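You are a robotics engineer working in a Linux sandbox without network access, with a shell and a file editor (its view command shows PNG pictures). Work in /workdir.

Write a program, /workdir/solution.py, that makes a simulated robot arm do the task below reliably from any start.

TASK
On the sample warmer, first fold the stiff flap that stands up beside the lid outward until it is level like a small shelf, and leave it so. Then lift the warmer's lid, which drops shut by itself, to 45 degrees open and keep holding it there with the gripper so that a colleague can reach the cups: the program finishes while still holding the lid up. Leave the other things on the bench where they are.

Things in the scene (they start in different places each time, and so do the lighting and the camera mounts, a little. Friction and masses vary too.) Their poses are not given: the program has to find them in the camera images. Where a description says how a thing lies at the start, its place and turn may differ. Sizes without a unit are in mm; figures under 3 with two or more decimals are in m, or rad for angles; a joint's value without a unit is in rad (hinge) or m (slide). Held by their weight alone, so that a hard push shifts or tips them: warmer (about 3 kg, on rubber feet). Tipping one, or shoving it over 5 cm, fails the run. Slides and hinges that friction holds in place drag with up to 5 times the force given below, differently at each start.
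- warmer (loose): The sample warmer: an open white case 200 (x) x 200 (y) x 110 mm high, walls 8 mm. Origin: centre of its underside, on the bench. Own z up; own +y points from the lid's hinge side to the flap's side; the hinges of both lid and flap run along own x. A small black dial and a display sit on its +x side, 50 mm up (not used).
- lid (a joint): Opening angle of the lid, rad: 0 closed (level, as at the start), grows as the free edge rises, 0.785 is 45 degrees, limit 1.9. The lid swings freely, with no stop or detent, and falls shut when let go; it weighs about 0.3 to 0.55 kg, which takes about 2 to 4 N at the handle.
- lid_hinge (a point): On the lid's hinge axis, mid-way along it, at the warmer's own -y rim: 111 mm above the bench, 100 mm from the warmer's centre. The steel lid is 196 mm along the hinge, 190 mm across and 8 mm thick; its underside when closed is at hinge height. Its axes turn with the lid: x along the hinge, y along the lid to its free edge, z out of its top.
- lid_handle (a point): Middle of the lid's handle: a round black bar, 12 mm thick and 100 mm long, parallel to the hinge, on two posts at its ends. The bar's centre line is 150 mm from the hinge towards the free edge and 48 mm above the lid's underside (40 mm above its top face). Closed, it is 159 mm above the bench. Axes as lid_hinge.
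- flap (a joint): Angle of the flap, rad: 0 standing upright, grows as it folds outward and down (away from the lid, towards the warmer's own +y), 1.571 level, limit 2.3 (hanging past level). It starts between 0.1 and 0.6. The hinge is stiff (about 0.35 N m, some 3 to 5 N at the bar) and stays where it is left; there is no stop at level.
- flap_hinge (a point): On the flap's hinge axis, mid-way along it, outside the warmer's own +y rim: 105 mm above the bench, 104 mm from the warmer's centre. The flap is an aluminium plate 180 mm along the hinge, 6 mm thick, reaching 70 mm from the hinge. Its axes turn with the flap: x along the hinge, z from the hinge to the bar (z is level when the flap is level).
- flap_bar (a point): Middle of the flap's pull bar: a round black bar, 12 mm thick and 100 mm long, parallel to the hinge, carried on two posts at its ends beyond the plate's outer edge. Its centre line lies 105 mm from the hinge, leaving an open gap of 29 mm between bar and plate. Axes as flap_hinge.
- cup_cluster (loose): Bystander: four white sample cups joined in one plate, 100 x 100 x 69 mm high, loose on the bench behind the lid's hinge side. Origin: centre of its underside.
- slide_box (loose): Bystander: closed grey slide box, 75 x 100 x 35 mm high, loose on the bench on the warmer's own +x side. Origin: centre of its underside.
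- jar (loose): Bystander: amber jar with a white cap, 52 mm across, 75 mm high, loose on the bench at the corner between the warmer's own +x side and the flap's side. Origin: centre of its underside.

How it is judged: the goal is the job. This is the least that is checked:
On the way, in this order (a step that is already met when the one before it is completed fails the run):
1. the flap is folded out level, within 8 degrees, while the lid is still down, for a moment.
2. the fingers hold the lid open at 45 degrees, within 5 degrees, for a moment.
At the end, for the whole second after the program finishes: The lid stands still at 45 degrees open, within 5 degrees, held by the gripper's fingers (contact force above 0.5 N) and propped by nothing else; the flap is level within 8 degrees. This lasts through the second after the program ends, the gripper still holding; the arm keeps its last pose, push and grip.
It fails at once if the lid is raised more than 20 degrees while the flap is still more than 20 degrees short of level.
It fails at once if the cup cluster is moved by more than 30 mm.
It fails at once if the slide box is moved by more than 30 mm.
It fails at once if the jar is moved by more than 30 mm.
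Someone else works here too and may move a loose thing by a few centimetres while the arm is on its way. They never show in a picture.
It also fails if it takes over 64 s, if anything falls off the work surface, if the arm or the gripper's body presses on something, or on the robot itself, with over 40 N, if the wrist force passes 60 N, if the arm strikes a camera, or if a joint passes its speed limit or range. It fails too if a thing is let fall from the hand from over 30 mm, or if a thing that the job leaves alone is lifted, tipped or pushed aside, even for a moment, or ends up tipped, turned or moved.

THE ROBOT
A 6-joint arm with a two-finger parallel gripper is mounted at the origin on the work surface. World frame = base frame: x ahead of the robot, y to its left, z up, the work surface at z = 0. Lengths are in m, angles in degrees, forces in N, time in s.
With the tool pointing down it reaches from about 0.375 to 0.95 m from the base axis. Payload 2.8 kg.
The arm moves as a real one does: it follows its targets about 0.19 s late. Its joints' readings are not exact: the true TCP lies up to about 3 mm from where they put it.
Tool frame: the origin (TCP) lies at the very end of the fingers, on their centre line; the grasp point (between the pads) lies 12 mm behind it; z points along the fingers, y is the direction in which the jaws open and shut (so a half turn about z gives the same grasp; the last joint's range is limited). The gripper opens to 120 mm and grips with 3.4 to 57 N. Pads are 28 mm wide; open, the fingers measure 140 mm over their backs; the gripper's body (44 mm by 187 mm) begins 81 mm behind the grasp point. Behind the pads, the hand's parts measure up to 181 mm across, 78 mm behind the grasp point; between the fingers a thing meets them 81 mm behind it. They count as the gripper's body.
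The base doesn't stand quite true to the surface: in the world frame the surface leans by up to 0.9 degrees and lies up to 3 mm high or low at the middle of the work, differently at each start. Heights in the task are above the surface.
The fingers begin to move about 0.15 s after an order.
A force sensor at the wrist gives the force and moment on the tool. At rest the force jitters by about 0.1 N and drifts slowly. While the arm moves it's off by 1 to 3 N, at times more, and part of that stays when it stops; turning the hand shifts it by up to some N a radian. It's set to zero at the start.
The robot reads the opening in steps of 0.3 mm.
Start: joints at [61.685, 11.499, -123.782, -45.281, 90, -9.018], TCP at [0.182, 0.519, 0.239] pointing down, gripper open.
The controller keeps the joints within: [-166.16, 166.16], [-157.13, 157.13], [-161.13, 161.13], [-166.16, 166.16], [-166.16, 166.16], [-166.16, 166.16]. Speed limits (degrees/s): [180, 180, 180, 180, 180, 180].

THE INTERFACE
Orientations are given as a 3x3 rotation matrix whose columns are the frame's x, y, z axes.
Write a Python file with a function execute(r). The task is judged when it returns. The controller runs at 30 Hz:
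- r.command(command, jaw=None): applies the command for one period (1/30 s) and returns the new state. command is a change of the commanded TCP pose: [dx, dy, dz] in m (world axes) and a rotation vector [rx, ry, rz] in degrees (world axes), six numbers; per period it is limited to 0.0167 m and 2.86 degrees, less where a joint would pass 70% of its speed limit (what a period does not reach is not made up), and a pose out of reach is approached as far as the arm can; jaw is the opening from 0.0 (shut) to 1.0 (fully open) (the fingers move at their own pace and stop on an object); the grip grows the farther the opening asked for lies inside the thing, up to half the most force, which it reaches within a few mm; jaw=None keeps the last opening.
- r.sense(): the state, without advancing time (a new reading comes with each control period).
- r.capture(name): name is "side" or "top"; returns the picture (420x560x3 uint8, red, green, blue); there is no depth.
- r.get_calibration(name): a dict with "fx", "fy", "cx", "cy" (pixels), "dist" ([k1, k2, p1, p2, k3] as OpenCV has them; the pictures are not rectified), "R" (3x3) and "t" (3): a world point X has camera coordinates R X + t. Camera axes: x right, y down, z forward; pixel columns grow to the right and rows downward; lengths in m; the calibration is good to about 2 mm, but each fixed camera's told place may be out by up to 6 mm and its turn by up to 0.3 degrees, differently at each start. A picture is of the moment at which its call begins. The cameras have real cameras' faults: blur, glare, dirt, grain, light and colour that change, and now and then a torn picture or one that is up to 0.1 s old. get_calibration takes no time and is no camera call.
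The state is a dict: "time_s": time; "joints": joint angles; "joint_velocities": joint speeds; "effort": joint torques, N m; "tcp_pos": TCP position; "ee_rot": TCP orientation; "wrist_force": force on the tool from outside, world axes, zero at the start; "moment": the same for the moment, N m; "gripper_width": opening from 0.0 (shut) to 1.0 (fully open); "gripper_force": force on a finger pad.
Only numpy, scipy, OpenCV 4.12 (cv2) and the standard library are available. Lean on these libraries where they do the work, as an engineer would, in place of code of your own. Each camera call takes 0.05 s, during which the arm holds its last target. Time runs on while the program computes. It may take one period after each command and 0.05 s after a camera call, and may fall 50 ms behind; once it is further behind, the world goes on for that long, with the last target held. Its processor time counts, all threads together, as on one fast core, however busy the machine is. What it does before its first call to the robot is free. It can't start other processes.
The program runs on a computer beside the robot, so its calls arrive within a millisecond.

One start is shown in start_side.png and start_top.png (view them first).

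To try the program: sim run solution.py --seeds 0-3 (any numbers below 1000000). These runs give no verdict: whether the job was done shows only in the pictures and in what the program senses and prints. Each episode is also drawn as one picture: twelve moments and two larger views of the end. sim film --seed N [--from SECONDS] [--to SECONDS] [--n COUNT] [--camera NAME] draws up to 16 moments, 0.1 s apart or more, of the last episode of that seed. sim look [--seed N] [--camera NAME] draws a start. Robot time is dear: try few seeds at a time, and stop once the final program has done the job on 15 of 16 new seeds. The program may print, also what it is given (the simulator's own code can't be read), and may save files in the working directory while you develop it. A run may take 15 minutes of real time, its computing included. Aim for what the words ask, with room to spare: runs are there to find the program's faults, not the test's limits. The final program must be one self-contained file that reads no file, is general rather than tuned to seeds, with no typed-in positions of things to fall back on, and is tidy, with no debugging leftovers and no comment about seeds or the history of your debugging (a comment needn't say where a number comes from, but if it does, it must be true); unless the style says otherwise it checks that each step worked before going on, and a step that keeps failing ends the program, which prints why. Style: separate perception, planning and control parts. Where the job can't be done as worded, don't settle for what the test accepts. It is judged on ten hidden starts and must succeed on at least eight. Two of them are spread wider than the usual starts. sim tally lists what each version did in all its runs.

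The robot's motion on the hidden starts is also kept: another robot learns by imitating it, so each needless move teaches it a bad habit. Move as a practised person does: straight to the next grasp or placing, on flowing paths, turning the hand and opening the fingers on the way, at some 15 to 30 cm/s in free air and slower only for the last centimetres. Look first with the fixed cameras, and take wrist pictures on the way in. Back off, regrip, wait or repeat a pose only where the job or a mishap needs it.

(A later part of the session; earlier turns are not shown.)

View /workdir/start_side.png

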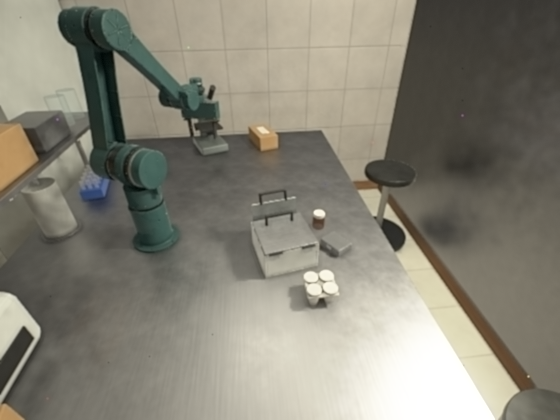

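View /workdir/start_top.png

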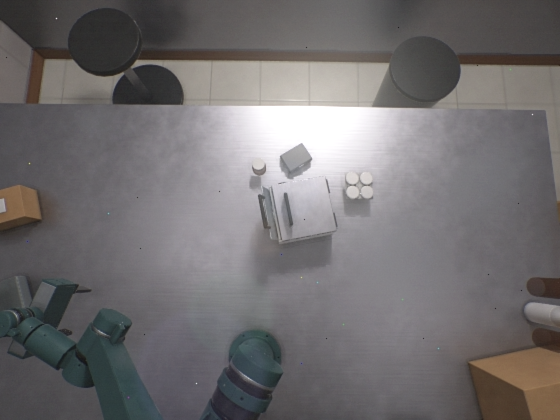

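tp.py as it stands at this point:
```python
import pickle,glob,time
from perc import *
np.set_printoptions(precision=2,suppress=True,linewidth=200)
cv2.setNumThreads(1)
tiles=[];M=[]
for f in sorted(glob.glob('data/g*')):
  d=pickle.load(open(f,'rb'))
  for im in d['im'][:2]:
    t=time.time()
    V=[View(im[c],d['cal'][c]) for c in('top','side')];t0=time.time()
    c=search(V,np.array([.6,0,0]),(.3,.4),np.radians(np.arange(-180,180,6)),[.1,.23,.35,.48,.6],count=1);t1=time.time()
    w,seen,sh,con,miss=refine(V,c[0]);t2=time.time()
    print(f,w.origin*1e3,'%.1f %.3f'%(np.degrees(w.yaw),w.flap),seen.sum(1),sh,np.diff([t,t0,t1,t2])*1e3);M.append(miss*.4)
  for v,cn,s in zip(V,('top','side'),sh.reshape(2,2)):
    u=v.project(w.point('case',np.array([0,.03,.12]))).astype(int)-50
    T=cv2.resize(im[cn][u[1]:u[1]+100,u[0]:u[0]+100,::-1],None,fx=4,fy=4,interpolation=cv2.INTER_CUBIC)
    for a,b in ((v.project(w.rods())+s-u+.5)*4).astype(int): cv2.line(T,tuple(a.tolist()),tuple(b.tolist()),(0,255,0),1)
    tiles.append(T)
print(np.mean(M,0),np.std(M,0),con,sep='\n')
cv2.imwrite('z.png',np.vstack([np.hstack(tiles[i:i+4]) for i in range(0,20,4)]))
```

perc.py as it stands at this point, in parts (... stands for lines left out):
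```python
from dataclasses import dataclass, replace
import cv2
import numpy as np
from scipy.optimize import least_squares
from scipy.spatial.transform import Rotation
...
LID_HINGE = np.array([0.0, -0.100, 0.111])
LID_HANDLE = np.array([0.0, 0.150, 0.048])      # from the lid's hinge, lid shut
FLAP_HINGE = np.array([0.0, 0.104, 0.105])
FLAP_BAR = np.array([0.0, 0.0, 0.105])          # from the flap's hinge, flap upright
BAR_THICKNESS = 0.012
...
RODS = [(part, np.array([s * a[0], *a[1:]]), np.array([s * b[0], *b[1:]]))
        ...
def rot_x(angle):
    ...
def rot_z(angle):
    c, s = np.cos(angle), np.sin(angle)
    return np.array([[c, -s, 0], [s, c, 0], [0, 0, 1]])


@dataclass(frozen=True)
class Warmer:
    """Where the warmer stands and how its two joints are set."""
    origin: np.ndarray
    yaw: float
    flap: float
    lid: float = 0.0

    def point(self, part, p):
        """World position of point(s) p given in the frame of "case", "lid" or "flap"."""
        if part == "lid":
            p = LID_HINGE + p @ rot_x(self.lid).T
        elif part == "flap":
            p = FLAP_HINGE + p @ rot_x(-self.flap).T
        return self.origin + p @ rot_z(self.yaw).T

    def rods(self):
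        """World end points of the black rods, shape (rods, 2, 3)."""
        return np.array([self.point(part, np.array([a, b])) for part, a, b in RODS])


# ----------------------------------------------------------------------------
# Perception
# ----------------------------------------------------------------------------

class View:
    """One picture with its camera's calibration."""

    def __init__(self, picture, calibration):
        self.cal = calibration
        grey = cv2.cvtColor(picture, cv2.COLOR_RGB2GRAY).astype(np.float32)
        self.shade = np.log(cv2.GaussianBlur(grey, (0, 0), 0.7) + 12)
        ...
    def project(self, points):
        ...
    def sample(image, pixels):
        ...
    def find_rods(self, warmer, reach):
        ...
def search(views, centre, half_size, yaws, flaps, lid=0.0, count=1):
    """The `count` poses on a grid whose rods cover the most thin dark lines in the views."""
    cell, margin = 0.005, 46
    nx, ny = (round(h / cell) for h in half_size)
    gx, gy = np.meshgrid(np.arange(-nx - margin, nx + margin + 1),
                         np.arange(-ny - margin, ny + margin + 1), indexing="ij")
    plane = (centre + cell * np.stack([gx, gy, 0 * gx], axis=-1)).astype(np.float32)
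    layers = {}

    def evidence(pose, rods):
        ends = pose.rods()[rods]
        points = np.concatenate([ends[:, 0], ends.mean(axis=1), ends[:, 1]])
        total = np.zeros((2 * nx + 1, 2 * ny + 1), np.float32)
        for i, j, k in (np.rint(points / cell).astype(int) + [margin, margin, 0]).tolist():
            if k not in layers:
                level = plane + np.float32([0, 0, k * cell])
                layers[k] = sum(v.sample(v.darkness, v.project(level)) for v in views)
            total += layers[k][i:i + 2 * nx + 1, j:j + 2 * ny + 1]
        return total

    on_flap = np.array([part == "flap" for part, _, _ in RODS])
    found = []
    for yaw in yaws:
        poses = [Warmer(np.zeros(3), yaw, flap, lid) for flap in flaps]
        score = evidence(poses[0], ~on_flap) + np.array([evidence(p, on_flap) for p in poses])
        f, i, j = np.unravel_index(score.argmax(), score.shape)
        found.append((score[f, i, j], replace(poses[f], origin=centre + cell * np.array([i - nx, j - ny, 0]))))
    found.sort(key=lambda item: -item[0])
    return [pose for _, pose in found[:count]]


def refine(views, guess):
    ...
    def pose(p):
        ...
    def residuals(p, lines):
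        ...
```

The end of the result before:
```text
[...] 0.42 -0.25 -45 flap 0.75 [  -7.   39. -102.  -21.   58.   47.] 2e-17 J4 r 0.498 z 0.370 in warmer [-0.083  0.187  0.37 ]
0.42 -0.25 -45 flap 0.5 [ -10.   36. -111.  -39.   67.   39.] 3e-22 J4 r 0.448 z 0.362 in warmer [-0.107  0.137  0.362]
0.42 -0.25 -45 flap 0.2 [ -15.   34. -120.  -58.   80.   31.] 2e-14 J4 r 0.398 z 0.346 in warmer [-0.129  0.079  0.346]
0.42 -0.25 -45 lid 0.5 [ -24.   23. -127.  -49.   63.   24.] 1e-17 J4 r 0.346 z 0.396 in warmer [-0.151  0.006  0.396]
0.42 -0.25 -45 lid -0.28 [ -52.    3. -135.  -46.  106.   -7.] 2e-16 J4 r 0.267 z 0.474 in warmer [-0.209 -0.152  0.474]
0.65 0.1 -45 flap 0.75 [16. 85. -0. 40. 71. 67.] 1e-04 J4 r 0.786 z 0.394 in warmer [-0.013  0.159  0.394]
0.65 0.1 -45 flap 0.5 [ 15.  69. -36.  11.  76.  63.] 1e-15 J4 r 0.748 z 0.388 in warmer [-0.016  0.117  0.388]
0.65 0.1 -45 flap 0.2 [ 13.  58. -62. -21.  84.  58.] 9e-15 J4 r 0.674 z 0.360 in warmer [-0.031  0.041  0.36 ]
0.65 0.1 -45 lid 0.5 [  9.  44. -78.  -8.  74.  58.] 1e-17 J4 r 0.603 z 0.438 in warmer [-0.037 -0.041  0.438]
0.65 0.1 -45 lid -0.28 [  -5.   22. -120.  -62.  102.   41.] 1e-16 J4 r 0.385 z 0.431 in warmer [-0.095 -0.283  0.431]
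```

```bash
cd /workdir; cat > solution.py <<'E'
"""Fold the sample warmer's flap out level, then lift its lid to 45 degrees and hold it.

Perception fits the warmer's black rods to the two fixed cameras' pictures.
Planning chooses how the hand holds each bar and the path that takes it there.
Control runs those paths, closes on a bar by feel and swings it about its hinge.
Units are m, rad, N and s throughout.
"""
from collections import deque
from dataclasses import dataclass, replace
from itertools import product

import cv2
import numpy as np
from scipy.interpolate import CubicHermiteSpline
from scipy.optimize import approx_fprime, least_squares
from scipy.spatial.transform import Rotation

# ----------------------------------------------------------------------------
# The warmer, in its own frame
# ----------------------------------------------------------------------------

HINGE = {"lid": np.array([0.0, -0.100, 0.111]), "flap": np.array([0.0, 0.104, 0.105])}
BAR = {"lid": np.array([0.0, 0.150, 0.048]), "flap": np.array([0.0, 0.0, 0.105])}  # from the hinge
SENSE = {"lid": 1, "flap": -1}                  # the way each opens, about the warmer's x
GOAL = {"lid": np.pi / 4, "flap": np.pi / 2}
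FLAP_START_RANGE = (0.1, 0.6)
BAR_THICKNESS = 0.012

# The black rods by which the warmer is recognised, in mirrored pairs: (part, two ends).
RODS = [(part, np.array(ends) * [side, 1, 1])
        for side in (-1, 1)
        for part, *ends in (
            ("case", (0.044, -0.103, 0.111), (0.080, -0.103, 0.111)),   # lid hinge's knuckle
            ("lid", (0.018, 0.150, 0.048), (0.042, 0.150, 0.048)),      # handle
            ("lid", (0.050, 0.150, 0.014), (0.050, 0.150, 0.036)),      # its post
            ("flap", (0.018, 0.0, 0.105), (0.042, 0.0, 0.105)),         # pull bar
            ("flap", (0.050, 0.0, 0.075), (0.050, 0.0, 0.095)))]        # its post


class StepFailed(Exception):
    """A step did not work; the message says why."""


def rot_x(angle):
    c, s = np.cos(angle), np.sin(angle)
    return np.array([[1, 0, 0], [0, c, -s], [0, s, c]])


def rot_y(angle):
    c, s = np.cos(angle), np.sin(angle)
    return np.array([[c, 0, s], [0, 1, 0], [-s, 0, c]])


def rot_z(angle):
    c, s = np.cos(angle), np.sin(angle)
    return np.array([[c, -s, 0], [s, c, 0], [0, 0, 1]])


def turn_between(first, second):
    """The rotation vector (world axes) that takes one orientation to another."""
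    return Rotation.from_matrix(second @ first.T).as_rotvec()


def capped(vector, limit):
    return vector * min(1.0, limit / (np.linalg.norm(vector) + 1e-12))


@dataclass(frozen=True)
class Warmer:
    """Where the warmer stands and how its two joints are set."""
    origin: np.ndarray
    yaw: float
    flap: float
    lid: float = 0.0

    @property
    def axes(self):
        return rot_z(self.yaw)

    def with_angle(self, part, angle):
        return replace(self, **{part: angle})

    def point(self, part, p):
        """World position of point(s) p given in the frame of "case", "lid" or "flap"."""
        if part != "case":
            p = HINGE[part] + p @ rot_x(SENSE[part] * getattr(self, part)).T
        return self.origin + p @ self.axes.T

    def bar(self, part):
        return self.point(part, BAR[part])

    def hinge(self, part):
        return self.point("case", HINGE[part])

    def angle_at(self, part, bar):
        """The joint angle that brings the part's bar nearest to a world point."""
        _, y, z = (bar - self.hinge(part)) @ self.axes
        return SENSE[part] * (np.arctan2(z, y) - np.arctan2(BAR[part][2], BAR[part][1]))

    def rods(self):
        """World end points of the black rods, shape (rods, 2, 3)."""
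        return np.array([self.point(part, ends) for part, ends in RODS])


# ----------------------------------------------------------------------------
# Perception
# ----------------------------------------------------------------------------

CAMERAS = ("top", "side")
LINE_NOISE = 0.35       # pixels
CAMERA_ERROR = 1.5      # pixels by which a calibration is typically out
CLEAR_CONTRAST = 0.15   # log brightness by which a plainly seen rod is darker than its sides


class View:
    """One picture with its camera's calibration."""

    def __init__(self, picture, calibration):
        self.calibration = calibration
        grey = cv2.cvtColor(picture, cv2.COLOR_RGB2GRAY).astype(np.float32)
        self.shade = np.log(cv2.GaussianBlur(grey, (0, 0), 0.7) + 12)
        thin_dark = cv2.morphologyEx(self.shade, cv2.MORPH_BLACKHAT, np.ones((7, 7), np.uint8))
        thin_dark = np.minimum(thin_dark, 0.5)
        self.darkness = cv2.GaussianBlur(thin_dark, (0, 0), 1.2) - cv2.blur(thin_dark, (15, 15))

    def project(self, points):
        """Pixels (..., 2) of world points (..., 3): cv2.projectPoints without its Jacobians."""
        c = self.calibration
        q = points @ np.asarray(c["R"], points.dtype).T + np.asarray(c["t"], points.dtype)
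        x, y = q[..., 0] / q[..., 2], q[..., 1] / q[..., 2]
        k1, k2, p1, p2, k3 = map(float, c["dist"])
        r2 = x * x + y * y
        radial = 1 + r2 * (k1 + r2 * (k2 + r2 * k3))
        u = x * radial + 2 * p1 * x * y + p2 * (r2 + 2 * x * x)
        v = y * radial + 2 * p2 * x * y + p1 * (r2 + 2 * y * y)
        return np.stack([c["fx"] * u + c["cx"], c["fy"] * v + c["cy"]], axis=-1)

    @staticmethod
    def sample(image, pixels):
        return cv2.remap(image, pixels.astype(np.float32), None, cv2.INTER_LINEAR,
                         borderMode=cv2.BORDER_REPLICATE)

    def find_lines(self, ends, reach):
        """Look up to `reach` pixels to either side of each expected segment for a dark line.

        Returns how far off each line lies, along which normal, and its clarity (0 to 1).
        """
        step, flank = 0.25, 12
        along = ends[:, 1] - ends[:, 0]
        length = np.linalg.norm(along, axis=1) + 1e-9
        normal = along[:, ::-1] * [-1, 1] / length[:, None]
        n = round(reach / step) + flank
        across = np.arange(-n, n + 1) * step
        centres = ends[:, :1] + np.linspace(0, 1, 9)[:, None] * along[:, None]
        pixels = centres[:, :, None] + across[:, None] * normal[:, None, None]
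        profile = self.sample(self.shade, pixels.reshape(-1, len(across), 2))
        profile = profile.reshape(len(ends), -1, len(across)).mean(axis=1)
        middle = profile[:, flank:-flank]
        depth = np.sqrt(np.maximum(profile[:, :-2 * flank] - middle, 0)
                        * np.maximum(profile[:, 2 * flank:] - middle, 0))
        clarity = np.minimum(depth.max(axis=1) / CLEAR_CONTRAST, 1) ** 2 * (length > 2.0)
        return across[flank + depth.argmax(axis=1)], normal, clarity


@dataclass(frozen=True)
class Fit:
    warmer: Warmer
    shifts: np.ndarray      # each camera's calibration error, pixels
    support: float          # rods seen where the fit puts them, summed over the views


def search(views, centre, half_size, yaws, flaps, count):
    """The `count` poses on a grid whose rods cover the most thin dark lines in the views."""
    cell, margin = 0.005, 46
    nx, ny = (round(h / cell) for h in half_size)
    gx, gy = np.mgrid[-nx - margin:nx + margin + 1, -ny - margin:ny + margin + 1]
    plane = (centre + cell * np.stack([gx, gy, 0 * gx], axis=-1)).astype(np.float32)
    layers = {}

    def evidence(ends):
        points = np.concatenate([ends[:, 0], ends.mean(axis=1), ends[:, 1]])
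        total = np.zeros((2 * nx + 1, 2 * ny + 1), np.float32)
        for i, j, k in (np.rint(points / cell).astype(int) + [margin, margin, 0]).tolist():
            if k not in layers:
                level = plane + np.float32([0, 0, k * cell])
                layers[k] = sum(v.sample(v.darkness, v.project(level)) for v in views)
            total += layers[k][i:i + 2 * nx + 1, j:j + 2 * ny + 1]
        return total

    on_flap = np.array([part == "flap" for part, _ in RODS])
    found = []
    for yaw in yaws:
        rods = [Warmer(np.zeros(3), yaw, flap).rods() for flap in flaps]
        score = evidence(rods[0][~on_flap]) + np.array([evidence(ends[on_flap]) for ends in rods])
        f, i, j = np.unravel_index(score.argmax(), score.shape)
        origin = centre + cell * np.array([i - nx, j - ny, 0])
        found.append((score[f, i, j], Warmer(origin, yaw, flaps[f])))
    found.sort(key=lambda item: -item[0])
    return [warmer for _, warmer in found[:count]]


def refine(views, guess, shifts, flap_doubt):
    """Fit place, turn, flap angle and the cameras' small errors to the rods near a guess."""
    def pose(p):
        return Warmer(np.array([p[0], p[1], 0.0]), p[2], p[3])

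    def segments(p):
        rods = pose(p).rods()
        return np.array([v.project(rods) + s for v, s in zip(views, p[4:].reshape(-1, 2))])

    # The unknowns x are departures from the guess, in units of how doubtful each one is.
    start = np.r_[guess.origin[:2], guess.yaw, guess.flap, shifts]
    doubt = np.r_[0.05, 0.05, 0.2, flap_doubt, np.full(len(shifts), CAMERA_ERROR)]
    x = np.zeros(len(start))
    for reach in (4.0, 2.5):
        lines = [v.find_lines(ends, reach) for v, ends in zip(views, segments(start + x * doubt))]
        offset, normal, clarity = map(np.concatenate, zip(*lines))
        motion = approx_fprime(x, lambda x: segments(start + x * doubt).mean(axis=2).ravel(), 1e-4)
        slope = np.einsum("ri,rik->rk", normal, motion.reshape(len(offset), 2, -1))
        weight = clarity / LINE_NOISE
        a = np.vstack([slope * weight[:, None], np.eye(len(x))])
        b = np.r_[(offset + slope @ x) * weight, np.zeros(len(x))]
        loss = "soft_l1" if reach > 3 else "cauchy"
        better = least_squares(lambda x: a @ x - b, x, lambda x: a.copy(), loss=loss, f_scale=2.0,
                               ftol=1e-4, max_nfev=30).x
        miss, x = offset - slope @ (better - x), better
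    p = start + x * doubt
    return Fit(pose(p), p[4:], clarity[np.abs(miss) < 0.9].sum())


class Tracker:
    """Keeps the warmer's pose up to date from the fixed cameras."""

    def __init__(self, robot):
        self.robot = robot
        self.views = {}
        self.warmer = None
        self.shifts = np.zeros(2 * len(CAMERAS))

    def capture(self, *names):
        for name in names:
            self.views[name] = View(self.robot.capture(name), self.robot.get_calibration(name))

    def locate(self):
        """Find the warmer anywhere within reach in front of the robot, turned any way."""
        self.capture(*CAMERAS)
        views = [self.views[name] for name in CAMERAS]
        guesses = search(views, np.array([0.6, 0.0, 0.0]), (0.3, 0.45), np.radians(np.arange(-180, 180, 6)),
                         np.linspace(*FLAP_START_RANGE, 5), count=3)
        fit = max((refine(views, g, self.shifts, 0.3) for g in guesses), key=lambda f: f.support)
        if fit.support < 11 or np.abs(fit.shifts).max() > 3 * CAMERA_ERROR:
            raise StepFailed("the two cameras do not agree on where the warmer is")
        self.warmer, self.shifts = fit.warmer, fit.shifts

    def update(self):
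        """Refit to the latest pictures, in which the warmer may have been moved or partly hidden."""
        views, old = [self.views[name] for name in CAMERAS], self.warmer
        nearby, = search(views, old.origin, (0.08, 0.08), old.yaw + np.radians(np.arange(-20, 21, 5)),
                         [old.flap], count=1)
        stayed, moved = (refine(views, g, self.shifts, 0.05) for g in (old, nearby))
        fit = moved if moved.support > stayed.support + 1 else stayed
        if fit.support >= 6:
            self.warmer, self.shifts = fit.warmer, fit.shifts
        return self.warmer

    def look(self):
        self.capture(*CAMERAS)
        return self.update()

    def expect_flap(self, angle):
        self.warmer = self.warmer.with_angle("flap", angle)


# ----------------------------------------------------------------------------
# Planning
# ----------------------------------------------------------------------------

# The arm's build, fitted to its joint and TCP readings.
SHOULDER_HEIGHT, WRIST_OFFSET, WRIST_LINK, HAND_LENGTH = 0.33, 0.086, 0.20, 0.24
WRIST_NEAREST = 0.23    # from the base axis, to stay clear of the arm's own column
WRIST_FARTHEST = 0.70   # from the shoulder, to keep the elbow bent

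GRIP_DEPTH = 0.014      # the bar's centre behind the fingertips
STANDOFF = 0.040        # length of the straight run onto and off a bar
CRUISE_SPEED = 0.20     # mean speed in free air
ENTRY_SPEED = 0.08
EXIT_SPEED = 0.15
TURN_SPEED = 0.8


@dataclass(frozen=True)
class Grip:
    """How the hand holds a part's bar while swinging it to its goal."""
    part: str
    leans: tuple        # about the bar, towards the warmer's +y: when gripping and at the goal
    slant: float        # about the jaws' own direction, constant while holding
    spin: float         # 0 or a half turn about the fingers

    def orientation(self, warmer, progress=0.0):
        lean = self.leans[0] + progress * (self.leans[1] - self.leans[0])
        return warmer.axes @ rot_x(np.pi - lean) @ rot_y(-self.slant) @ rot_z(self.spin)

    def pose(self, warmer, progress=0.0):
        rot = self.orientation(warmer, progress)
        return warmer.bar(self.part) + GRIP_DEPTH * rot[:, 2], rot


def wrist_strain(pos, rot):
    """How far a TCP pose puts the first wrist joint outside its comfortable zone."""
    fingers = rot[:, 2]
    hand = pos - HAND_LENGTH * fingers
    radius = np.sqrt(max(hand[0] ** 2 + hand[1] ** 2 - WRIST_OFFSET ** 2, 0.0))
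    heading = np.arctan2(hand[1], hand[0]) - np.arctan2(WRIST_OFFSET, radius)
    pitch = np.arctan2(fingers @ rot_z(heading)[:, 0], -fingers[2])
    out = radius - WRIST_LINK * np.cos(pitch)
    up = hand[2] - WRIST_LINK * np.sin(pitch) - SHOULDER_HEIGHT
    return max(0.0, WRIST_NEAREST - out, np.hypot(out, up) - WRIST_FARTHEST)


def choose_grip(warmer, part):
    """The grip that best turns the hand with the part while the arm stays comfortable."""
    liked = np.array([min(0.5 * warmer.flap, 0.6), 0.7] if part == "flap" else [0.42, -0.3])
    at_goal = warmer.with_angle(part, GOAL[part])
    spin = 0.0 if warmer.axes[:, 0] @ warmer.origin > -0.1 else np.pi

    def cost(grip):
        strain = wrist_strain(*grip.pose(warmer)) + wrist_strain(*grip.pose(at_goal, 1.0))
        return 30 * strain + np.sum((grip.leans - liked) ** 2) + 2 * grip.slant ** 2

    shares = (1.0, 0.75, 0.5, 0.25)
    return min((Grip(part, tuple(liked * (a, b)), slant, spin)
                for a, b, slant in product(shares, shares, np.linspace(-0.3, 0.5, 9))), key=cost)


class Reach:
    """A smooth timed path from rest to a grip, its last stretch straight along the fingers.

    It is a spline in six numbers: position, and rotation vector from the first orientation.
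    """

    def __init__(self, now, start, goal, back_out):
        pos, self.base = start
        knots = [(now, np.r_[pos, 0, 0, 0], np.zeros(6))]
        if back_out:
            away = np.r_[-self.base[:, 2], 0, 0, 0]
            knots.append((now + 2 * STANDOFF / EXIT_SPEED, knots[0][1] + STANDOFF * away, EXIT_SPEED * away))
        self.goal = self._coordinates(goal)
        time, place, _ = knots[-1]
        self._finish(knots, goal, time + max(0.9, self._travel_time(self.goal - place)))

    def _coordinates(self, pose):
        return np.r_[pose[0], turn_between(self.base, pose[1])]

    @staticmethod
    def _travel_time(move):
        """Time for a move: set by speed if it is long, by acceleration if it is short."""
        steady = max(np.linalg.norm(move[:3]) / CRUISE_SPEED, np.linalg.norm(move[3:]) / TURN_SPEED)
        return max(steady, min(1.5 * np.sqrt(steady), 1.0))

    def _finish(self, knots, goal, entry_time):
        inward = np.r_[goal[1][:, 2], 0, 0, 0]
        self.entry_time, self.end_time = entry_time, entry_time + 1.8 * STANDOFF / ENTRY_SPEED
        self.spline = CubicHermiteSpline(*zip(
            *knots, (entry_time, self.goal - STANDOFF * inward, ENTRY_SPEED * inward),
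            (self.end_time, self.goal, np.zeros(6))))

    def redirect(self, now, goal):
        """Bend the rest of the path to a new goal, without a jump in speed."""
        old, self.goal = self.goal, self._coordinates(goal)
        entry_time = max(self.entry_time, now + max(0.05, self._travel_time(self.goal - old)))
        at = min(now, self.end_time)
        self._finish([(now, self.spline(at), self.spline(at, 1))], goal, entry_time)

    def pose(self, time):
        place = self.spline(min(time, self.end_time))
        return place[:3], Rotation.from_rotvec(place[3:]).as_matrix() @ self.base


class Swing:
    """The hand's arc about a hinge, from the pose in which it has closed on the bar."""

    def __init__(self, warmer, grip, pos, rot):
        # Touch tells better than the cameras where the bar lies between the jaws.
        jaws, across = rot[:, 1], warmer.axes[:, 1]
        shift = (pos - warmer.bar(grip.part)) @ jaws / (across @ jaws)
        self.warmer = replace(warmer, origin=warmer.origin + shift * across)
        self.grip, self.part, self.first_rot = grip, grip.part, rot
        self.first_angle = getattr(warmer, grip.part)
        self.bar_in_hand = (self.warmer.bar(grip.part) - pos) @ rot

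    def pose(self, angle):
        progress = np.clip((angle - self.first_angle) / max(GOAL[self.part] - self.first_angle, 0.3), 0, 1.1)
        turn = self.grip.orientation(self.warmer, progress) @ self.grip.orientation(self.warmer).T
        rot = turn @ self.first_rot
        return self.warmer.with_angle(self.part, angle).bar(self.part) - rot @ self.bar_in_hand, rot

    def angle_at(self, pos, rot):
        return self.warmer.angle_at(self.part, pos + rot @ self.bar_in_hand)

    def blocked_directions(self, angle):
        """The two directions in which the hinge lets the bar go nowhere: along it, away from it."""
        spoke = self.warmer.with_angle(self.part, angle).bar(self.part) - self.warmer.hinge(self.part)
        return np.array([self.warmer.axes[:, 0], spoke / np.linalg.norm(spoke)])

    def timing(self, first, last):
        """The angle against time, from rest to rest."""
        length = abs(last - first) * np.linalg.norm(BAR[self.part])
        return CubicHermiteSpline([0, max(0.3, 6 * np.sqrt(length))], [first, last], [0, 0])


# ----------------------------------------------------------------------------
# Control
# ----------------------------------------------------------------------------

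PERIOD = 1 / 30
LAG_PERIODS = 6             # by which the arm follows its targets
MAX_STEP, MAX_TURN = 0.016, 0.048
HOME_TCP = np.array([0.182, 0.519, 0.239])
FULL_OPENING = 0.120
OPENING = 0.046             # of the jaws on the way to a bar
CLOSING_SPEED = 0.055
BUMP_FORCE = 8.0
JAM_FORCE = 35.0
YIELD_RATE = 0.0008         # m/s given per N of load across the arc
YIELD_DEADBAND = 2.0


class Arm:
    """Turns absolute targets into the controller's increments."""

    def __init__(self, robot):
        self.robot = robot
        self.pos, self.rot = self.measured_pose
        if np.linalg.norm(self.pos - HOME_TCP) < 0.015:
            # At the start the arm may sag below its target, which is the upright home pose.
            upright, _ = Rotation.align_vectors([[0, 0, -1]], [self.rot[:, 2]])
            self.pos, self.rot = HOME_TCP, upright.as_matrix() @ self.rot
        self.force_zero = np.zeros(3)
        self.at_bar = False

    @property
    def time(self):
        return self.robot.sense()["time_s"]

    @property
    def measured_pose(self):
        state = self.robot.sense()
        return np.array(state["tcp_pos"]), np.array(state["ee_rot"])

    @property
    def force(self):
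        return np.array(self.robot.sense()["wrist_force"]) - self.force_zero

    @property
    def opening(self):
        return self.robot.sense()["gripper_width"] * FULL_OPENING

    @property
    def pad_force(self):
        return self.robot.sense()["gripper_force"]

    @property
    def holds_bar(self):
        return self.pad_force > 10 and abs(self.opening - BAR_THICKNESS) < 0.004

    def track_force_zero(self):
        self.force_zero = self.force_zero + 0.2 * self.force

    def step(self, pos, rot, opening=None):
        move = capped(pos - self.pos, MAX_STEP)
        turn = capped(turn_between(self.rot, rot), MAX_TURN)
        self.pos, self.rot = self.pos + move, Rotation.from_rotvec(turn).as_matrix() @ self.rot
        self.robot.command([*move, *np.degrees(turn)], None if opening is None else opening / FULL_OPENING)

    def open_jaws(self):
        """Start opening and stay put only until the pads are well off the bar."""
        deadline = self.time + 1.0
        while self.opening < 0.5 * OPENING:
            if self.time > deadline:
                raise StepFailed("the fingers do not open")
            self.step(self.pos, self.rot, OPENING)


def reach_bar(arm, tracker, grip):
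    """Bring the open fingers round a bar, looking on the way in case the warmer is moved."""
    arm.open_jaws()
    path = Reach(arm.time, (arm.pos, arm.rot), grip.pose(tracker.warmer), back_out=arm.at_bar)
    looks = [0.45] if arm.at_bar else [1.2, 0.45]       # time before the final straight run
    pictures = deque((lead - 0.1 * i, name) for lead in looks for i, name in enumerate(CAMERAS))
    arm.at_bar = True
    while arm.time < path.end_time:
        if pictures and arm.time >= path.entry_time - pictures[0][0]:
            _, name = pictures.popleft()
            tracker.capture(name)
            if name == CAMERAS[-1]:
                path.redirect(arm.time, grip.pose(tracker.update()))
        arm.step(*path.pose(arm.time + PERIOD), OPENING)
        if arm.time < path.entry_time:
            arm.track_force_zero()
        elif np.linalg.norm(arm.force) > BUMP_FORCE:
            relief = arm.measured_pose[0] - 0.01 * arm.rot[:, 2]
            for _ in range(LAG_PERIODS):
                arm.step(relief, arm.rot)
            raise StepFailed(f"the fingers bumped into something at the {grip.part}'s bar")
    along, across, _ = (grip.pose(tracker.look())[0] - arm.pos) @ tracker.warmer.axes
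    if abs(along) > 0.020 or abs(across) > 0.014:
        raise StepFailed(f"the {grip.part}'s bar is no longer between the fingers")


def close_on_bar(arm, part):
    """Close the jaws; if one pad touches first, move the hand over instead of shoving the bar."""
    jaws, centre, opening = arm.rot[:, 1], arm.pos, OPENING - 0.004
    touched = False
    deadline = arm.time + 1.8
    while not arm.holds_bar:
        if arm.time > deadline or arm.opening < 0.5 * BAR_THICKNESS:
            raise StepFailed(f"the fingers did not close on the {part}'s bar")
        push = arm.force @ jaws
        if not touched and arm.pad_force < 0.2:
            arm.track_force_zero()
        elif not touched and abs(push) > 1.0:
            touched = True
            slack = max(arm.opening - BAR_THICKNESS, 0.0) / 2
            centre = centre + jaws * ((arm.measured_pose[0] - centre) @ jaws + np.sign(push) * slack)
        opening = max(opening - CLOSING_SPEED * PERIOD, 0.0)
        arm.step(arm.pos + capped(centre - arm.pos, CLOSING_SPEED * PERIOD), arm.rot, opening)


class HingeDriver:
    """Drives a held bar along its arc, yielding to loads that the hinge cannot follow."""

    def __init__(self, arm, swing):
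        self.arm, self.swing = arm, swing
        self.asked = deque([swing.first_angle] * LAG_PERIODS, maxlen=LAG_PERIODS)
        self.lead = 0.0             # extra angle that makes up for the arm bending under load
        self.give = np.zeros(2)

    @property
    def angle(self):
        return self.swing.angle_at(*self.arm.measured_pose)

    def turn_to(self, goal, force_limit=JAM_FORCE):
        arm, part = self.arm, self.swing.part
        timing = self.swing.timing(self.asked[-1], goal)
        duration = timing.x[-1]
        for time in np.arange(PERIOD, duration + LAG_PERIODS * PERIOD, PERIOD):
            self.lead = np.clip(self.lead + 1.2 * PERIOD * (self.asked[0] - self.angle), -0.12, 0.12)
            self.asked.append(float(timing(min(time, duration))))
            load = self.swing.blocked_directions(self.angle) @ arm.force
            excess = load - np.clip(load, -YIELD_DEADBAND, YIELD_DEADBAND)
            self.give = np.clip(self.give + YIELD_RATE * PERIOD * excess, -0.015, 0.015)
            angle = self.asked[-1] + self.lead
            pos, rot = self.swing.pose(angle)
            arm.step(pos + self.give @ self.swing.blocked_directions(angle), rot, 0.0)
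            if arm.opening < 0.5 * BAR_THICKNESS:
                raise StepFailed(f"the {part}'s bar slipped out of the fingers")
            if np.linalg.norm(arm.force) > force_limit:
                raise StepFailed(f"the {part} resists with over {force_limit:.0f} N")


# ----------------------------------------------------------------------------
# The job
# ----------------------------------------------------------------------------

ATTEMPTS = 4
LAST_START = 45.0       # later than this, another attempt would not finish in time
FLAP_AIM, FLAP_TOLERANCE, LID_TOLERANCE = np.radians([3.5, 6.0, 3.0])


def take_hold(arm, tracker, part):
    grip = choose_grip(tracker.warmer, part)
    reach_bar(arm, tracker, grip)
    close_on_bar(arm, part)
    return HingeDriver(arm, Swing(tracker.warmer, grip, arm.pos, arm.rot))


def flap_shortfall(warmer):
    return GOAL["flap"] - warmer.flap


def require_level_flap(warmer):
    if abs(flap_shortfall(warmer)) > FLAP_TOLERANCE:
        raise StepFailed(f"the flap stands at {np.degrees(warmer.flap):.0f} degrees, not level")


def fold_flap(arm, tracker):
    driver = take_hold(arm, tracker, "flap")
    goal = GOAL["flap"]
    for _ in range(3):
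        try:
            driver.turn_to(goal)
        finally:
            tracker.expect_flap(driver.angle + GOAL["flap"] - goal)
        # The bar can roll between the pads, so the cameras check the flap before it is let go.
        shortfall = flap_shortfall(tracker.look())
        if abs(shortfall) < FLAP_AIM:
            break
        goal += shortfall
    require_level_flap(tracker.warmer)


def lift_lid(arm, tracker):
    driver = take_hold(arm, tracker, "lid")
    require_level_flap(tracker.warmer)
    try:
        driver.turn_to(GOAL["lid"])
        if abs(driver.angle - GOAL["lid"]) > LID_TOLERANCE or not arm.holds_bar:
            raise StepFailed(f"the lid is not held firmly at its goal ({np.degrees(driver.angle):.0f} degrees)")
    except StepFailed:
        if arm.holds_bar:
            driver.turn_to(0.0, force_limit=np.inf)     # set it down before letting go
        raise
    return driver.angle


def execute(r):
    cv2.setNumThreads(1)
    arm, tracker = Arm(r), Tracker(r)
    for attempt in range(1, ATTEMPTS + 1):
        try:
            if tracker.warmer is None:
                tracker.locate()
            else:
                tracker.look()
            if abs(flap_shortfall(tracker.warmer)) > FLAP_TOLERANCE:
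                fold_flap(arm, tracker)
            lid = lift_lid(arm, tracker)
            print(f"Done: flap at {np.degrees(tracker.warmer.flap):.1f} degrees, "
                  f"lid held at {np.degrees(lid):.1f} degrees.")
            return
        except StepFailed as failure:
            if attempt == ATTEMPTS or arm.time > LAST_START:
                print(f"Giving up: {failure}.")
                return
            print(f"Trying again: {failure}.")
E
cat > tp.py <<'E'
import pickle,glob,time
import solution as S
from solution import *
np.set_printoptions(precision=2,suppress=True,linewidth=200)
cv2.setNumThreads(1)
sup=[];_r=S.refine
def rf(*a):
    f=_r(*a);sup.append(round(float(f.support),1));return f
S.refine=rf
class Fake:
    def __init__(s,cal,ims):s.cal=cal;s.ims=list(ims)
    def capture(s,n):return s.ims.pop(0)
    def get_calibration(s,n):return s.cal[n]
for f in sorted(glob.glob('data/*')):
  d=pickle.load(open(f,'rb'))
  F=Fake(d['cal'],[x[2] for x in d['im']] if 'r_' in f else [i[c] for i in d['im'][::2] for c in CAMERAS]);T=Tracker(F)
  while F.ims:
    t=time.time();sup.clear();(T.look if T.warmer else T.locate)();w=T.warmer
    print(f,w.origin*1e3,np.degrees([w.yaw,w.flap]),T.shifts,sup,'%.0f ms'%((time.time()-t)*1e3))
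t=time.time();print(choose_grip(w,'flap'),time.time()-t)
E
python3 tp.py
cat > tk.py <<'E'
from solution import *
np.set_printoptions(precision=2,suppress=True,linewidth=200)
def ik(p,R):
    z=R[:,2];h=p-.24*z;r=np.sqrt(h[0]**2+h[1]**2-.086**2);q1=np.arctan2(h[1],h[0])-np.arctan2(.086,r)
    pit=np.arctan2(z@rot_z(q1)[:,0],-z[2]);o=r-.2*np.cos(pit);u=h[2]-.2*np.sin(pit)-.33
    e=np.arccos((o*o+u*u-.419**2-.369**2)/(2*.419*.369));q2=np.arctan2(o,u)-np.arctan2(.369*np.sin(e),.419+.369*np.cos(e))
    q4=np.pi/2-pit-q2-e;M=(rot_z(q1)@rot_y(np.pi/2-pit)).T@R;a=np.arctan2(M[1,2],M[0,2]);N=(rot_z(a)@rot_y(np.pi/2)).T@M
    return np.r_[np.degrees([q1,q2,-e,q4,a+np.pi/2,np.arctan2(-N[1,0],-N[0,0])]),o]
R0=rot_z(np.radians(70.7))@rot_x(np.pi);print(ik(HOME_TCP,R0))
fing=np.array([[x,s*y,z] for x in(-.014,.014) for s in(-1,1) for y in(.023,.028,.033) for z in np.arange(0,-.08,-.005)])
for r,az,yaw in product((.42,.5,.64),(-35,0,20),(-45,0,25,45)):
    w=Warmer(rot_z(np.radians(az))[:,0]*r,np.radians(yaw),.35);P=[];st=(HOME_TCP,R0);G=[];cl=[]
    for part in('flap','lid'):
        g=choose_grip(w,part);G+=[*g.leans,g.slant];p=Reach(0,st,g.pose(w),part=='lid');A=[p.pose(t) for t in np.arange(0,p.end_time+.03,PERIOD)];P+=A
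        pts=np.concatenate([(a+fing@b.T-w.origin)@w.axes for a,b in A]);pts=pts[abs(pts[:,0])<.1]
        cl+=[min(np.linalg.norm((pts-(w.bar(k)-w.origin)@w.axes)[:,1:],axis=1).min()-.006 for k in BAR)]
        if part=='lid':cl+=[pts[pts[:,1]<.1,2].min()-.119]
        s=Swing(w,g,*P[-1]);tm=s.timing(s.first_angle,GOAL[part]);P+=[s.pose(float(tm(t))) for t in np.arange(0,tm.x[-1],PERIOD)];st=P[-1];w=w.with_angle(part,GOAL[part])
    Q=np.array([ik(*p) for p in P])
    print(r,az,yaw,np.array(G),'max',abs(Q[:,2:6]).max(0).round(),'spd %.0f'%(abs(np.diff(Q[:,:6],axis=0)).max()*30),'out %.3f'%Q[:,6].min(),'v %.2f'%(np.linalg.norm(np.diff([p[0] for p in P],axis=0),axis=1).max()*30),(np.array(cl)*1e3).round())
E
python3 tk.py
```

```text
data/g_012111.pkl [ 468.88 -114.33    0.  ] [4.71 6.6 ] [ 1.34 -0.16 -0.12 -1.14] [16.0, 16.0, 16.0] 170 ms
data/g_012111.pkl [ 468.82 -113.93    0.  ] [4.72 6.73] [ 1.48 -0.25 -0.03 -1.05] [16.0, 16.0] 33 ms
data/g_090767.pkl [493.3  -69.26   0.  ] [ 0.34 16.16] [-0.56 -0.36 -0.61 -0.67] [18.0, 18.0, 18.0] 167 ms
data/g_090767.pkl [493.07 -70.21   0.  ] [ 0.11 16.07] [-0.9  -0.27 -0.67 -0.8 ] [18.0, 18.0] 25 ms
data/g_126156.pkl [459.75  -2.2    0.  ] [ 3.23 13.31] [ 0.54  0.06 -0.05  1.01] [18.0, 18.0, 18.0] 137 ms
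data/g_126156.pkl [460.16  -1.11   0.  ] [ 3.21 13.8 ] [ 0.89  0.14 -0.15  1.12] [18.0, 18.0] 24 ms
data/g_146548.pkl [518.27 -44.57   0.  ] [13.01 30.84] [-0.51 -0.64 -0.7  -0.15] [17.4, 17.4, 17.4] 144 ms
data/g_146548.pkl [518.44 -45.26   0.  ] [12.95 31.02] [-0.65 -0.69 -0.78 -0.28] [17.4, 17.4] 24 ms
data/g_147949.pkl [ 452.87 -252.87    0.  ] [13.12 13.85] [ 2.16 -0.43 -0.19  2.15] [16.0, 16.0, 16.0] 181 ms
data/g_147949.pkl [ 453.32 -250.61    0.  ] [13.25 13.94] [ 2.77 -0.63 -0.24  2.6 ] [16.0, 16.0] 27 ms
data/g_423333.pkl [515.06 -97.4    0.  ] [-37.15  34.46] [ 0.83 -0.32 -0.57 -0.73] [18.0, 18.0, 18.0] 146 ms
data/g_423333.pkl [514.95 -96.66   0.  ] [-37.19  34.25] [ 1.   -0.32 -0.53 -0.61] [18.0, 18.0] 24 ms
data/g_443531.pkl [490.22  78.05   0.  ] [13.54  9.2 ] [-0.79  0.61  0.45  1.22] [18.0, 18.0, 18.0] 146 ms
data/g_443531.pkl [490.67  77.71   0.  ] [13.53  9.15] [-0.86  0.76  0.34  1.15] [18.0, 18.0] 24 ms
data/g_484820.pkl [548.57 -97.27   0.  ] [26.24 14.8 ] [ 0.62 -1.   -1.67  0.68] [17.0, 17.0, 18.0] 143 ms
data/g_484820.pkl [548.66 -96.01   0.  ] [26.24 14.86] [ 1.01 -0.74 -1.63  0.91] [17.0, 17.0] 27 ms
data/g_531391.pkl [ 457.54 -148.26    0.  ] [-21.61  33.3 ] [-0.5   0.33  0.44 -0.8 ] [18.0, 18.0, 18.0] 147 ms
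data/g_531391.pkl [ 457.47 -150.58    0.  ] [-21.69  33.86] [-1.17  0.25  0.38 -1.18] [18.0, 18.0] 23 ms
data/g_949199.pkl [565.99 -93.89   0.  ] [ 3.72 32.65] [0.98 0.26 0.36 1.14] [18.0, 18.0, 18.0] 137 ms
data/g_949199.pkl [566.17 -92.2    0.  ] [ 3.83 32.42] [1.43 0.35 0.41 1.36] [17.8, 17.8] 24 ms
data/r_949199.pkl [565.99 -93.89   0.  ] [ 3.72 32.65] [0.98 0.26 0.36 1.14] [18.0, 18.0, 18.0] 150 ms
data/r_949199.pkl [566.47 -92.     0.  ] [ 3.94 32.45] [1.48 0.23 0.29 1.42] [17.8, 17.8] 24 ms
data/r_949199.pkl [566.48 -89.71   0.  ] [ 3.86 32.16] [2.11 0.29 0.37 1.78] [18.0, 18.0] 23 ms
data/r_949199.pkl [566.56 -91.07   0.  ] [ 3.84 33.06] [1.69 0.24 0.19 1.42] [16.1, 16.1] 24 ms
data/r_949199.pkl [560.66 -92.9    0.  ] [ 4.23 36.84] [1.52 1.89 1.58 0.84] [11.7, 10.9] 25 ms
data/r_949199.pkl [560.78 -93.44   0.  ] [ 4.24 37.51] [1.43 2.05 1.53 0.77] [11.3, 11.2] 24 ms
data/r_949199.pkl [561.61 -94.27   0.  ] [ 4.25 37.73] [1.17 2.11 1.32 0.61] [11.5, 11.3] 25 ms
data/r_949199.pkl [561.61 -94.27   0.  ] [ 4.25 37.73] [1.17 2.11 1.32 0.61] [5.0, 6.0] 25 ms
data/r_949199.pkl [561.61 -94.27   0.  ] [ 4.25 37.73] [1.17 2.11 1.32 0.61] [5.1, 5.6] 25 ms
Grip(part='flap', leans=(np.float64(0.3292336515340103), np.float64(0.7)), slant=np.float64(5.551115123125783e-17), spin=0.0) 0.010167121887207031
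[  61.68   11.43 -123.73  -45.17   90.     -9.02    0.34]
0.42 -35 -45 [ 0.17  0.7   0.    0.42 -0.3   0.1 ] max [142.  52. 105.  47.] spd 43 out 0.179 v 0.30 [17. 17. 13.]
0.42 -35 0 [ 0.17  0.7   0.4   0.21 -0.3   0.3 ] max [145.  57.  90.  51.] spd 77 out 0.198 v 0.30 [17. 17. 16.]
0.42 -35 25 [ 0.04  0.17  0.5   0.1  -0.3   0.5 ] max [160.  66.  90.  64.] spd 57 out 0.140 v 0.29 [17. 17. 18.]
0.42 -35 45 [ 0.04  0.17  0.5   0.1  -0.3   0.5 ] max [nan nan 90. 79.] spd nan out 0.034 v 0.29 [17. 17. 18.]
0.42 0 -45 [ 0.17  0.7   0.    0.42 -0.15  0.3 ] max [137.  45. 104.  66.] spd 46 out 0.231 v 0.30 [17. 17. 11.]
0.42 0 0 [ 0.17  0.7   0.    0.42 -0.3   0.1 ] max [142.  57. 103.  41.] spd 45 out 0.235 v 0.29 [17. 17. 13.]
0.42 0 25 [ 0.17  0.7   0.3   0.1  -0.3   0.2 ] max [145.  57.  95.  45.] spd 80 out 0.232 v 0.29 [17. 17. 20.]
0.42 0 45 [ 0.13  0.7   0.5   0.21 -0.3   0.4 ] max [147.  55.  90.  56.] spd 81 out 0.215 v 0.28 [17. 17. 15.]
0.42 20 -45 [ 0.17  0.7   0.    0.42 -0.07  0.4 ] max [137.  45. 108.  75.] spd 57 out 0.228 v 0.28 [17. 17. 10.]
0.42 20 0 [ 0.17  0.7   0.    0.42 -0.3   0.2 ] max [136.  49. 106.  53.] spd 37 out 0.239 v 0.29 [17. 17. 11.]
0.42 20 25 [ 0.17  0.7   0.    0.42 -0.3   0.1 ] max [143.  61. 102.  38.] spd 47 out 0.233 v 0.29 [17. 17. 13.]
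0.42 20 45 [ 0.17  0.7   0.3   0.1  -0.3   0.2 ] max [145.  57.  95.  45.] spd 80 out 0.232 v 0.29 [17. 17. 20.]
0.5 -35 -45 [ 0.17  0.7   0.    0.42 -0.3   0.  ] max [140.  56. 107.  44.] spd 41 out 0.199 v 0.30 [17. 17. 14.]
0.5 -35 0 [ 0.17  0.7   0.1   0.42 -0.3   0.  ] max [149. 101. 101.  53.] spd 60 out 0.158 v 0.29 [17. 17. 14.]
0.5 -35 25 [ 0.17  0.17  0.5   0.1  -0.3   0.  ] max [150.  82.  95.  74.] spd 56 out 0.196 v 0.29 [17. 17. 23.]
0.5 -35 45 [ 0.04  0.17  0.5   0.1  -0.3   0.2 ] max [166. 119.  90.  86.] spd 99 out 0.105 v 0.29 [17. 17. 20.]
0.5 0 -45 [ 0.17  0.7   0.    0.42 -0.3   0.  ] max [143.  64. 106.  65.] spd 69 out 0.231 v 0.30 [17. 17. 14.]
0.5 0 0 [ 0.17  0.7   0.    0.42 -0.3   0.  ] max [134.  64. 106.  37.] spd 43 out 0.281 v 0.29 [17. 17. 14.]
0.5 0 25 [ 0.17  0.7   0.    0.42 -0.3   0.  ] max [143.  90. 102.  44.] spd 52 out 0.233 v 0.29 [17. 17. 14.]
0.5 0 45 [ 0.17  0.7   0.4   0.32 -0.3   0.1 ] max [147.  89.  94.  60.] spd 79 out 0.224 v 0.29 [17. 17. 15.]
0.5 20 -45 [ 0.17  0.7   0.    0.42 -0.15  0.  ] max [141.  60.  95.  75.] spd 84 out 0.238 v 0.28 [17. 17. 14.]
0.5 20 0 [ 0.17  0.7   0.    0.42 -0.3   0.  ] max [136.  53. 107.  51.] spd 48 out 0.268 v 0.29 [17. 17. 14.]
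0.5 20 25 [ 0.17  0.7   0.    0.42 -0.3   0.  ] max [136.  69. 106.  33.] spd 45 out 0.291 v 0.29 [17. 17. 14.]
0.5 20 45 [ 0.17  0.7   0.    0.42 -0.3   0.  ] max [143.  90. 102.  44.] spd 52 out 0.245 v 0.29 [17. 17. 14.]
0.64 -35 -45 [ 0.17  0.7   0.    0.42 -0.3   0.  ] max [137.  46. 107.  39.] spd 42 out 0.225 v 0.30 [17. 17. 14.]
0.64 -35 0 [ 0.17  0.7   0.    0.42 -0.3   0.  ] max [143.  97. 101.  50.] spd 46 out 0.179 v 0.29 [17. 17. 14.]
0.64 -35 25 [ 0.17  0.52  0.2   0.42 -0.3   0.  ] max [147. 116.  96.  71.] spd 64 out 0.173 v 0.29 [17. 17. 14.]
0.64 -35 45 [ 0.17  0.17  0.4   0.42 -0.3   0.  ] max [147. 108.  91.  88.] spd 71 out 0.170 v 0.29 [17. 17. 14.]
0.64 0 -45 [ 0.17  0.52 -0.1   0.42 -0.3   0.  ] max [125.  60. 105.  59.] spd 58 out 0.327 v 0.30 [17. 17. 14.]
0.64 0 0 [ 0.17  0.7   0.    0.42 -0.3   0.  ] max [126.  53. 106.  30.] spd 36 out 0.319 v 0.29 [17. 17. 14.]
0.64 0 25 [ 0.17  0.7   0.    0.42 -0.3   0.  ] max [129.  76. 103.  41.] spd 39 out 0.295 v 0.29 [17. 17. 14.]
0.64 0 45 [ 0.17  0.7   0.    0.42 -0.3   0.  ] max [142. 120.  99.  59.] spd 55 out 0.257 v 0.29 [17. 17. 14.]
0.64 20 -45 [ 0.17  0.35 -0.2   0.42 -0.3   0.  ] max [125.  69. 100.  71.] spd 42 out 0.343 v 0.29 [17. 17. 14.]
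0.64 20 0 [ 0.17  0.7   0.    0.42 -0.3   0.  ] max [124.  46. 107.  47.] spd 56 out 0.343 v 0.30 [17. 17. 14.]
0.64 20 25 [ 0.17  0.7   0.    0.42 -0.3   0.  ] max [124.  57. 106.  26.] spd 37 out 0.343 v 0.29 [17. 17. 14.]
0.64 20 45 [ 0.17  0.7   0.    0.42 -0.3   0.  ] max [125.  76. 103.  41.] spd 39 out 0.332 v 0.29 [17. 17. 14.]
/workdir/tk.py:6: RuntimeWarning: invalid value encountered in arccos
  e=np.arccos((o*o+u*u-.419**2-.369**2)/(2*.419*.369));q2=np.arctan2(o,u)-np.arctan2(.369*np.sin(e),.419+.369*np.cos(e))
```

```bash
cd /workdir; python3 - <<'E'
s=open('solution.py').read()
def R(a,b):
    global s
    assert s.count(a)==1,a
    s=s.replace(a,b)
R("LINE_NOISE = 0.35       #","LINE_NOISE = 0.5        #")
R("CAMERA_ERROR = 1.5 ","CAMERA_ERROR = 1.2 ")
R("> 3 * CAMERA_ERROR","> 4 * CAMERA_ERROR")
R("f_scale=2.0","f_scale=1.5")
R("def refine(views, guess, shifts, flap_doubt):","def refine(views, guess, shifts, shift_doubt, flap_doubt):")
R("np.full(len(shifts), CAMERA_ERROR)","np.full(len(shifts), shift_doubt)")
R('''        a = np.vstack([slope * weight[:, None], np.eye(len(x))])
        b = np.r_[(offset + slope @ x) * weight, np.zeros(len(x))]
        loss = "soft_l1" if reach > 3 else "cauchy"
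        better = least_squares(lambda x: a @ x - b, x, lambda x: a.copy(), loss=loss, f_scale=1.5,
                               ftol=1e-4, max_nfev=30).x
''','''        better = solve_robustly(slope * weight[:, None], (offset + slope @ x) * weight)
''')
R('''def refine(views,''','''def solve_robustly(a, b):
    """The small x that best meets a @ x = b, giving little weight to rows that disagree."""
    weight = np.ones(len(b))
    for scale in np.geomspace(6.0, 1.2, 10):
        x = np.linalg.solve(a.T * weight @ a + np.eye(a.shape[1]), a.T * weight @ b)
        weight = 1 / (1 + ((a @ x - b) / scale) ** 2)
    return x


def refine(views,''')
R("approx_fprime, least_squares","approx_fprime")
R("        fit = max((refine(views, g, self.shifts, 0.3) for g in guesses), key=lambda f: f.support)\n",
"        fits = [refine(views, g, self.shifts, CAMERA_ERROR, flap_doubt=0.3) for g in guesses]\n        fit = max(fits, key=lambda f: f.support)\n")
R("refine(views, g, self.shifts, 0.05)","refine(views, g, self.shifts, 0.2, flap_doubt=0.08)")
R('''        if fit.support >= 6:
            self.warmer, self.shifts = fit.warmer, fit.shifts''','''        if fit.support >= 6:
            self.warmer = fit.warmer''')
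R("np.linspace(-0.3, 0.5, 9)","np.linspace(-0.3, 0.7, 11)")
R('''        self._finish(knots, goal, time + max(0.9, self._travel_time(self.goal - place)))
''','''        self._finish(knots, goal, time + max(0.9, self._travel_time(self.goal - place)))
        middle = (time + self.entry_time) / 2
        bow = wrist_strain(*self.pose(middle)) - max(wrist_strain(*start), wrist_strain(*goal)) / 2
        if bow > 0.01:      # the straight way would cut too close to the base
            place = self.spline(middle)
            place[:2] *= 1 + bow / np.linalg.norm(place[:2])
            self._finish(knots + [(middle, place, self.spline(middle, 1))], goal, self.entry_time)
''')
open('solution.py','w').write(s)
E
rm data/r_*; python3 tp.py; python3 tk.py 2>&1 | grep -- " -35 "; cat solution.py logwrap.py > dev.py; sim run dev.py --seeds 0-3
```

```text
0.42 -35 -45 [ 0.17  0.7   0.    0.42 -0.3   0.1 ] max [140.  52. 105.  47.] spd 40 out 0.225 v 0.30 [17. 17. 13.]
0.42 -35 0 [ 0.17  0.7   0.4   0.21 -0.3   0.3 ] max [145.  57.  90.  51.] spd 77 out 0.221 v 0.30 [17. 17. 16.]
0.42 -35 25 [ 0.04  0.17  0.7   0.1  -0.3   0.5 ] max [151.  53.  91.  64.] spd 45 out 0.197 v 0.29 [17. 17. 18.]
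0.42 -35 45 [ 0.04  0.17  0.7   0.1  -0.3   0.7 ] max [172. 103.  90.  73.] spd 115 out 0.076 v 0.28 [17. 13. 17.]
0.5 -35 -45 [ 0.17  0.7   0.    0.42 -0.3   0.  ] max [136.  56. 107.  44.] spd 41 out 0.231 v 0.30 [17. 17. 14.]
0.5 -35 0 [ 0.17  0.7   0.1   0.42 -0.3   0.  ] max [148. 101. 101.  53.] spd 58 out 0.212 v 0.30 [17. 17. 14.]
0.5 -35 25 [ 0.17  0.17  0.6   0.1  -0.3   0.  ] max [146.  82.  95.  74.] spd 63 out 0.218 v 0.29 [17. 17. 23.]
0.5 -35 45 [ 0.04  0.17  0.7   0.1  -0.3   0.2 ] max [161.  90.  90.  86.] spd 77 out 0.139 v 0.29 [17. 17. 20.]
0.64 -35 -45 [ 0.17  0.7   0.    0.42 -0.3   0.  ] max [137.  46. 107.  39.] spd 42 out 0.225 v 0.30 [17. 17. 14.]
0.64 -35 0 [ 0.17  0.7   0.    0.42 -0.3   0.  ] max [137.  97. 101.  50.] spd 46 out 0.231 v 0.29 [17. 17. 14.]
0.64 -35 25 [ 0.17  0.52  0.2   0.42 -0.3   0.  ] max [147. 116.  96.  71.] spd 64 out 0.225 v 0.29 [17. 17. 14.]
0.64 -35 45 [ 0.17  0.17  0.4   0.42 -0.3   0.  ] max [147. 108.  91.  88.] spd 71 out 0.225 v 0.29 [17. 17. 14.]
seed 0: ran (14.05 s, 0.15 s of it while the program computed)
  peaks (forces smoothed over 0.04 s; joint_speed as a share of its limit): {'wrist_N': 18.38, 'joint_speed': 0.27}
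  printed:
    Done: flap at 89.5 degrees, lid held at 46.5 degrees.
    log 146548
seed 1: ran (13.95 s, 0.15 s of it while the program computed)
  peaks (forces smoothed over 0.04 s; joint_speed as a share of its limit): {'wrist_N': 23.31, 'joint_speed': 0.25}
  printed:
    Done: flap at 91.1 degrees, lid held at 46.3 degrees.
    log 443531
seed 2: ran (14.62 s, 0.19 s of it while the program computed)
  peaks (forces smoothed over 0.04 s; joint_speed as a share of its limit): {'wrist_N': 18.93, 'joint_speed': 0.24}
  printed:
    Done: flap at 90.5 degrees, lid held at 45.1 degrees.
    log 531391
seed 3: ran (15.22 s, 0.16 s of it while the program computed)
  peaks (forces smoothed over 0.04 s; joint_speed as a share of its limit): {'wrist_N': 18.92, 'joint_speed': 0.39}
  printed:
    Done: flap at 88.6 degrees, lid held at 45.5 degrees.
    log 147949
seed 0 drawn, picture: /workdir/pics/film_15_0.png
seed 1 drawn, picture: /workdir/pics/film_15_1.png
seed 2 drawn, picture: /workdir/pics/film_15_2.png
seed 3 drawn, picture: /workdir/pics/film_15_3.png
4 run
Traceback (most recent call last):
  File "/workdir/tp.py", line 18, in <module>
    t=time.time();sup.clear();(T.look if T.warmer else T.locate)();w=T.warmer
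                              ~~~~~~~~~~~~~~~~~~~~~~~~~~~~~~~~~~^^
  File "/workdir/solution.py", line 255, in locate
    fits = [refine(views, g, self.shifts, CAMERA_ERROR, flap_doubt=0.3) for g in guesses]
            ~~~~~~^^^^^^^^^^^^^^^^^^^^^^^^^^^^^^^^^^^^^^^^^^^^^^^^^^^^^
TypeError: rf() got an unexpected keyword argument 'flap_doubt'
```

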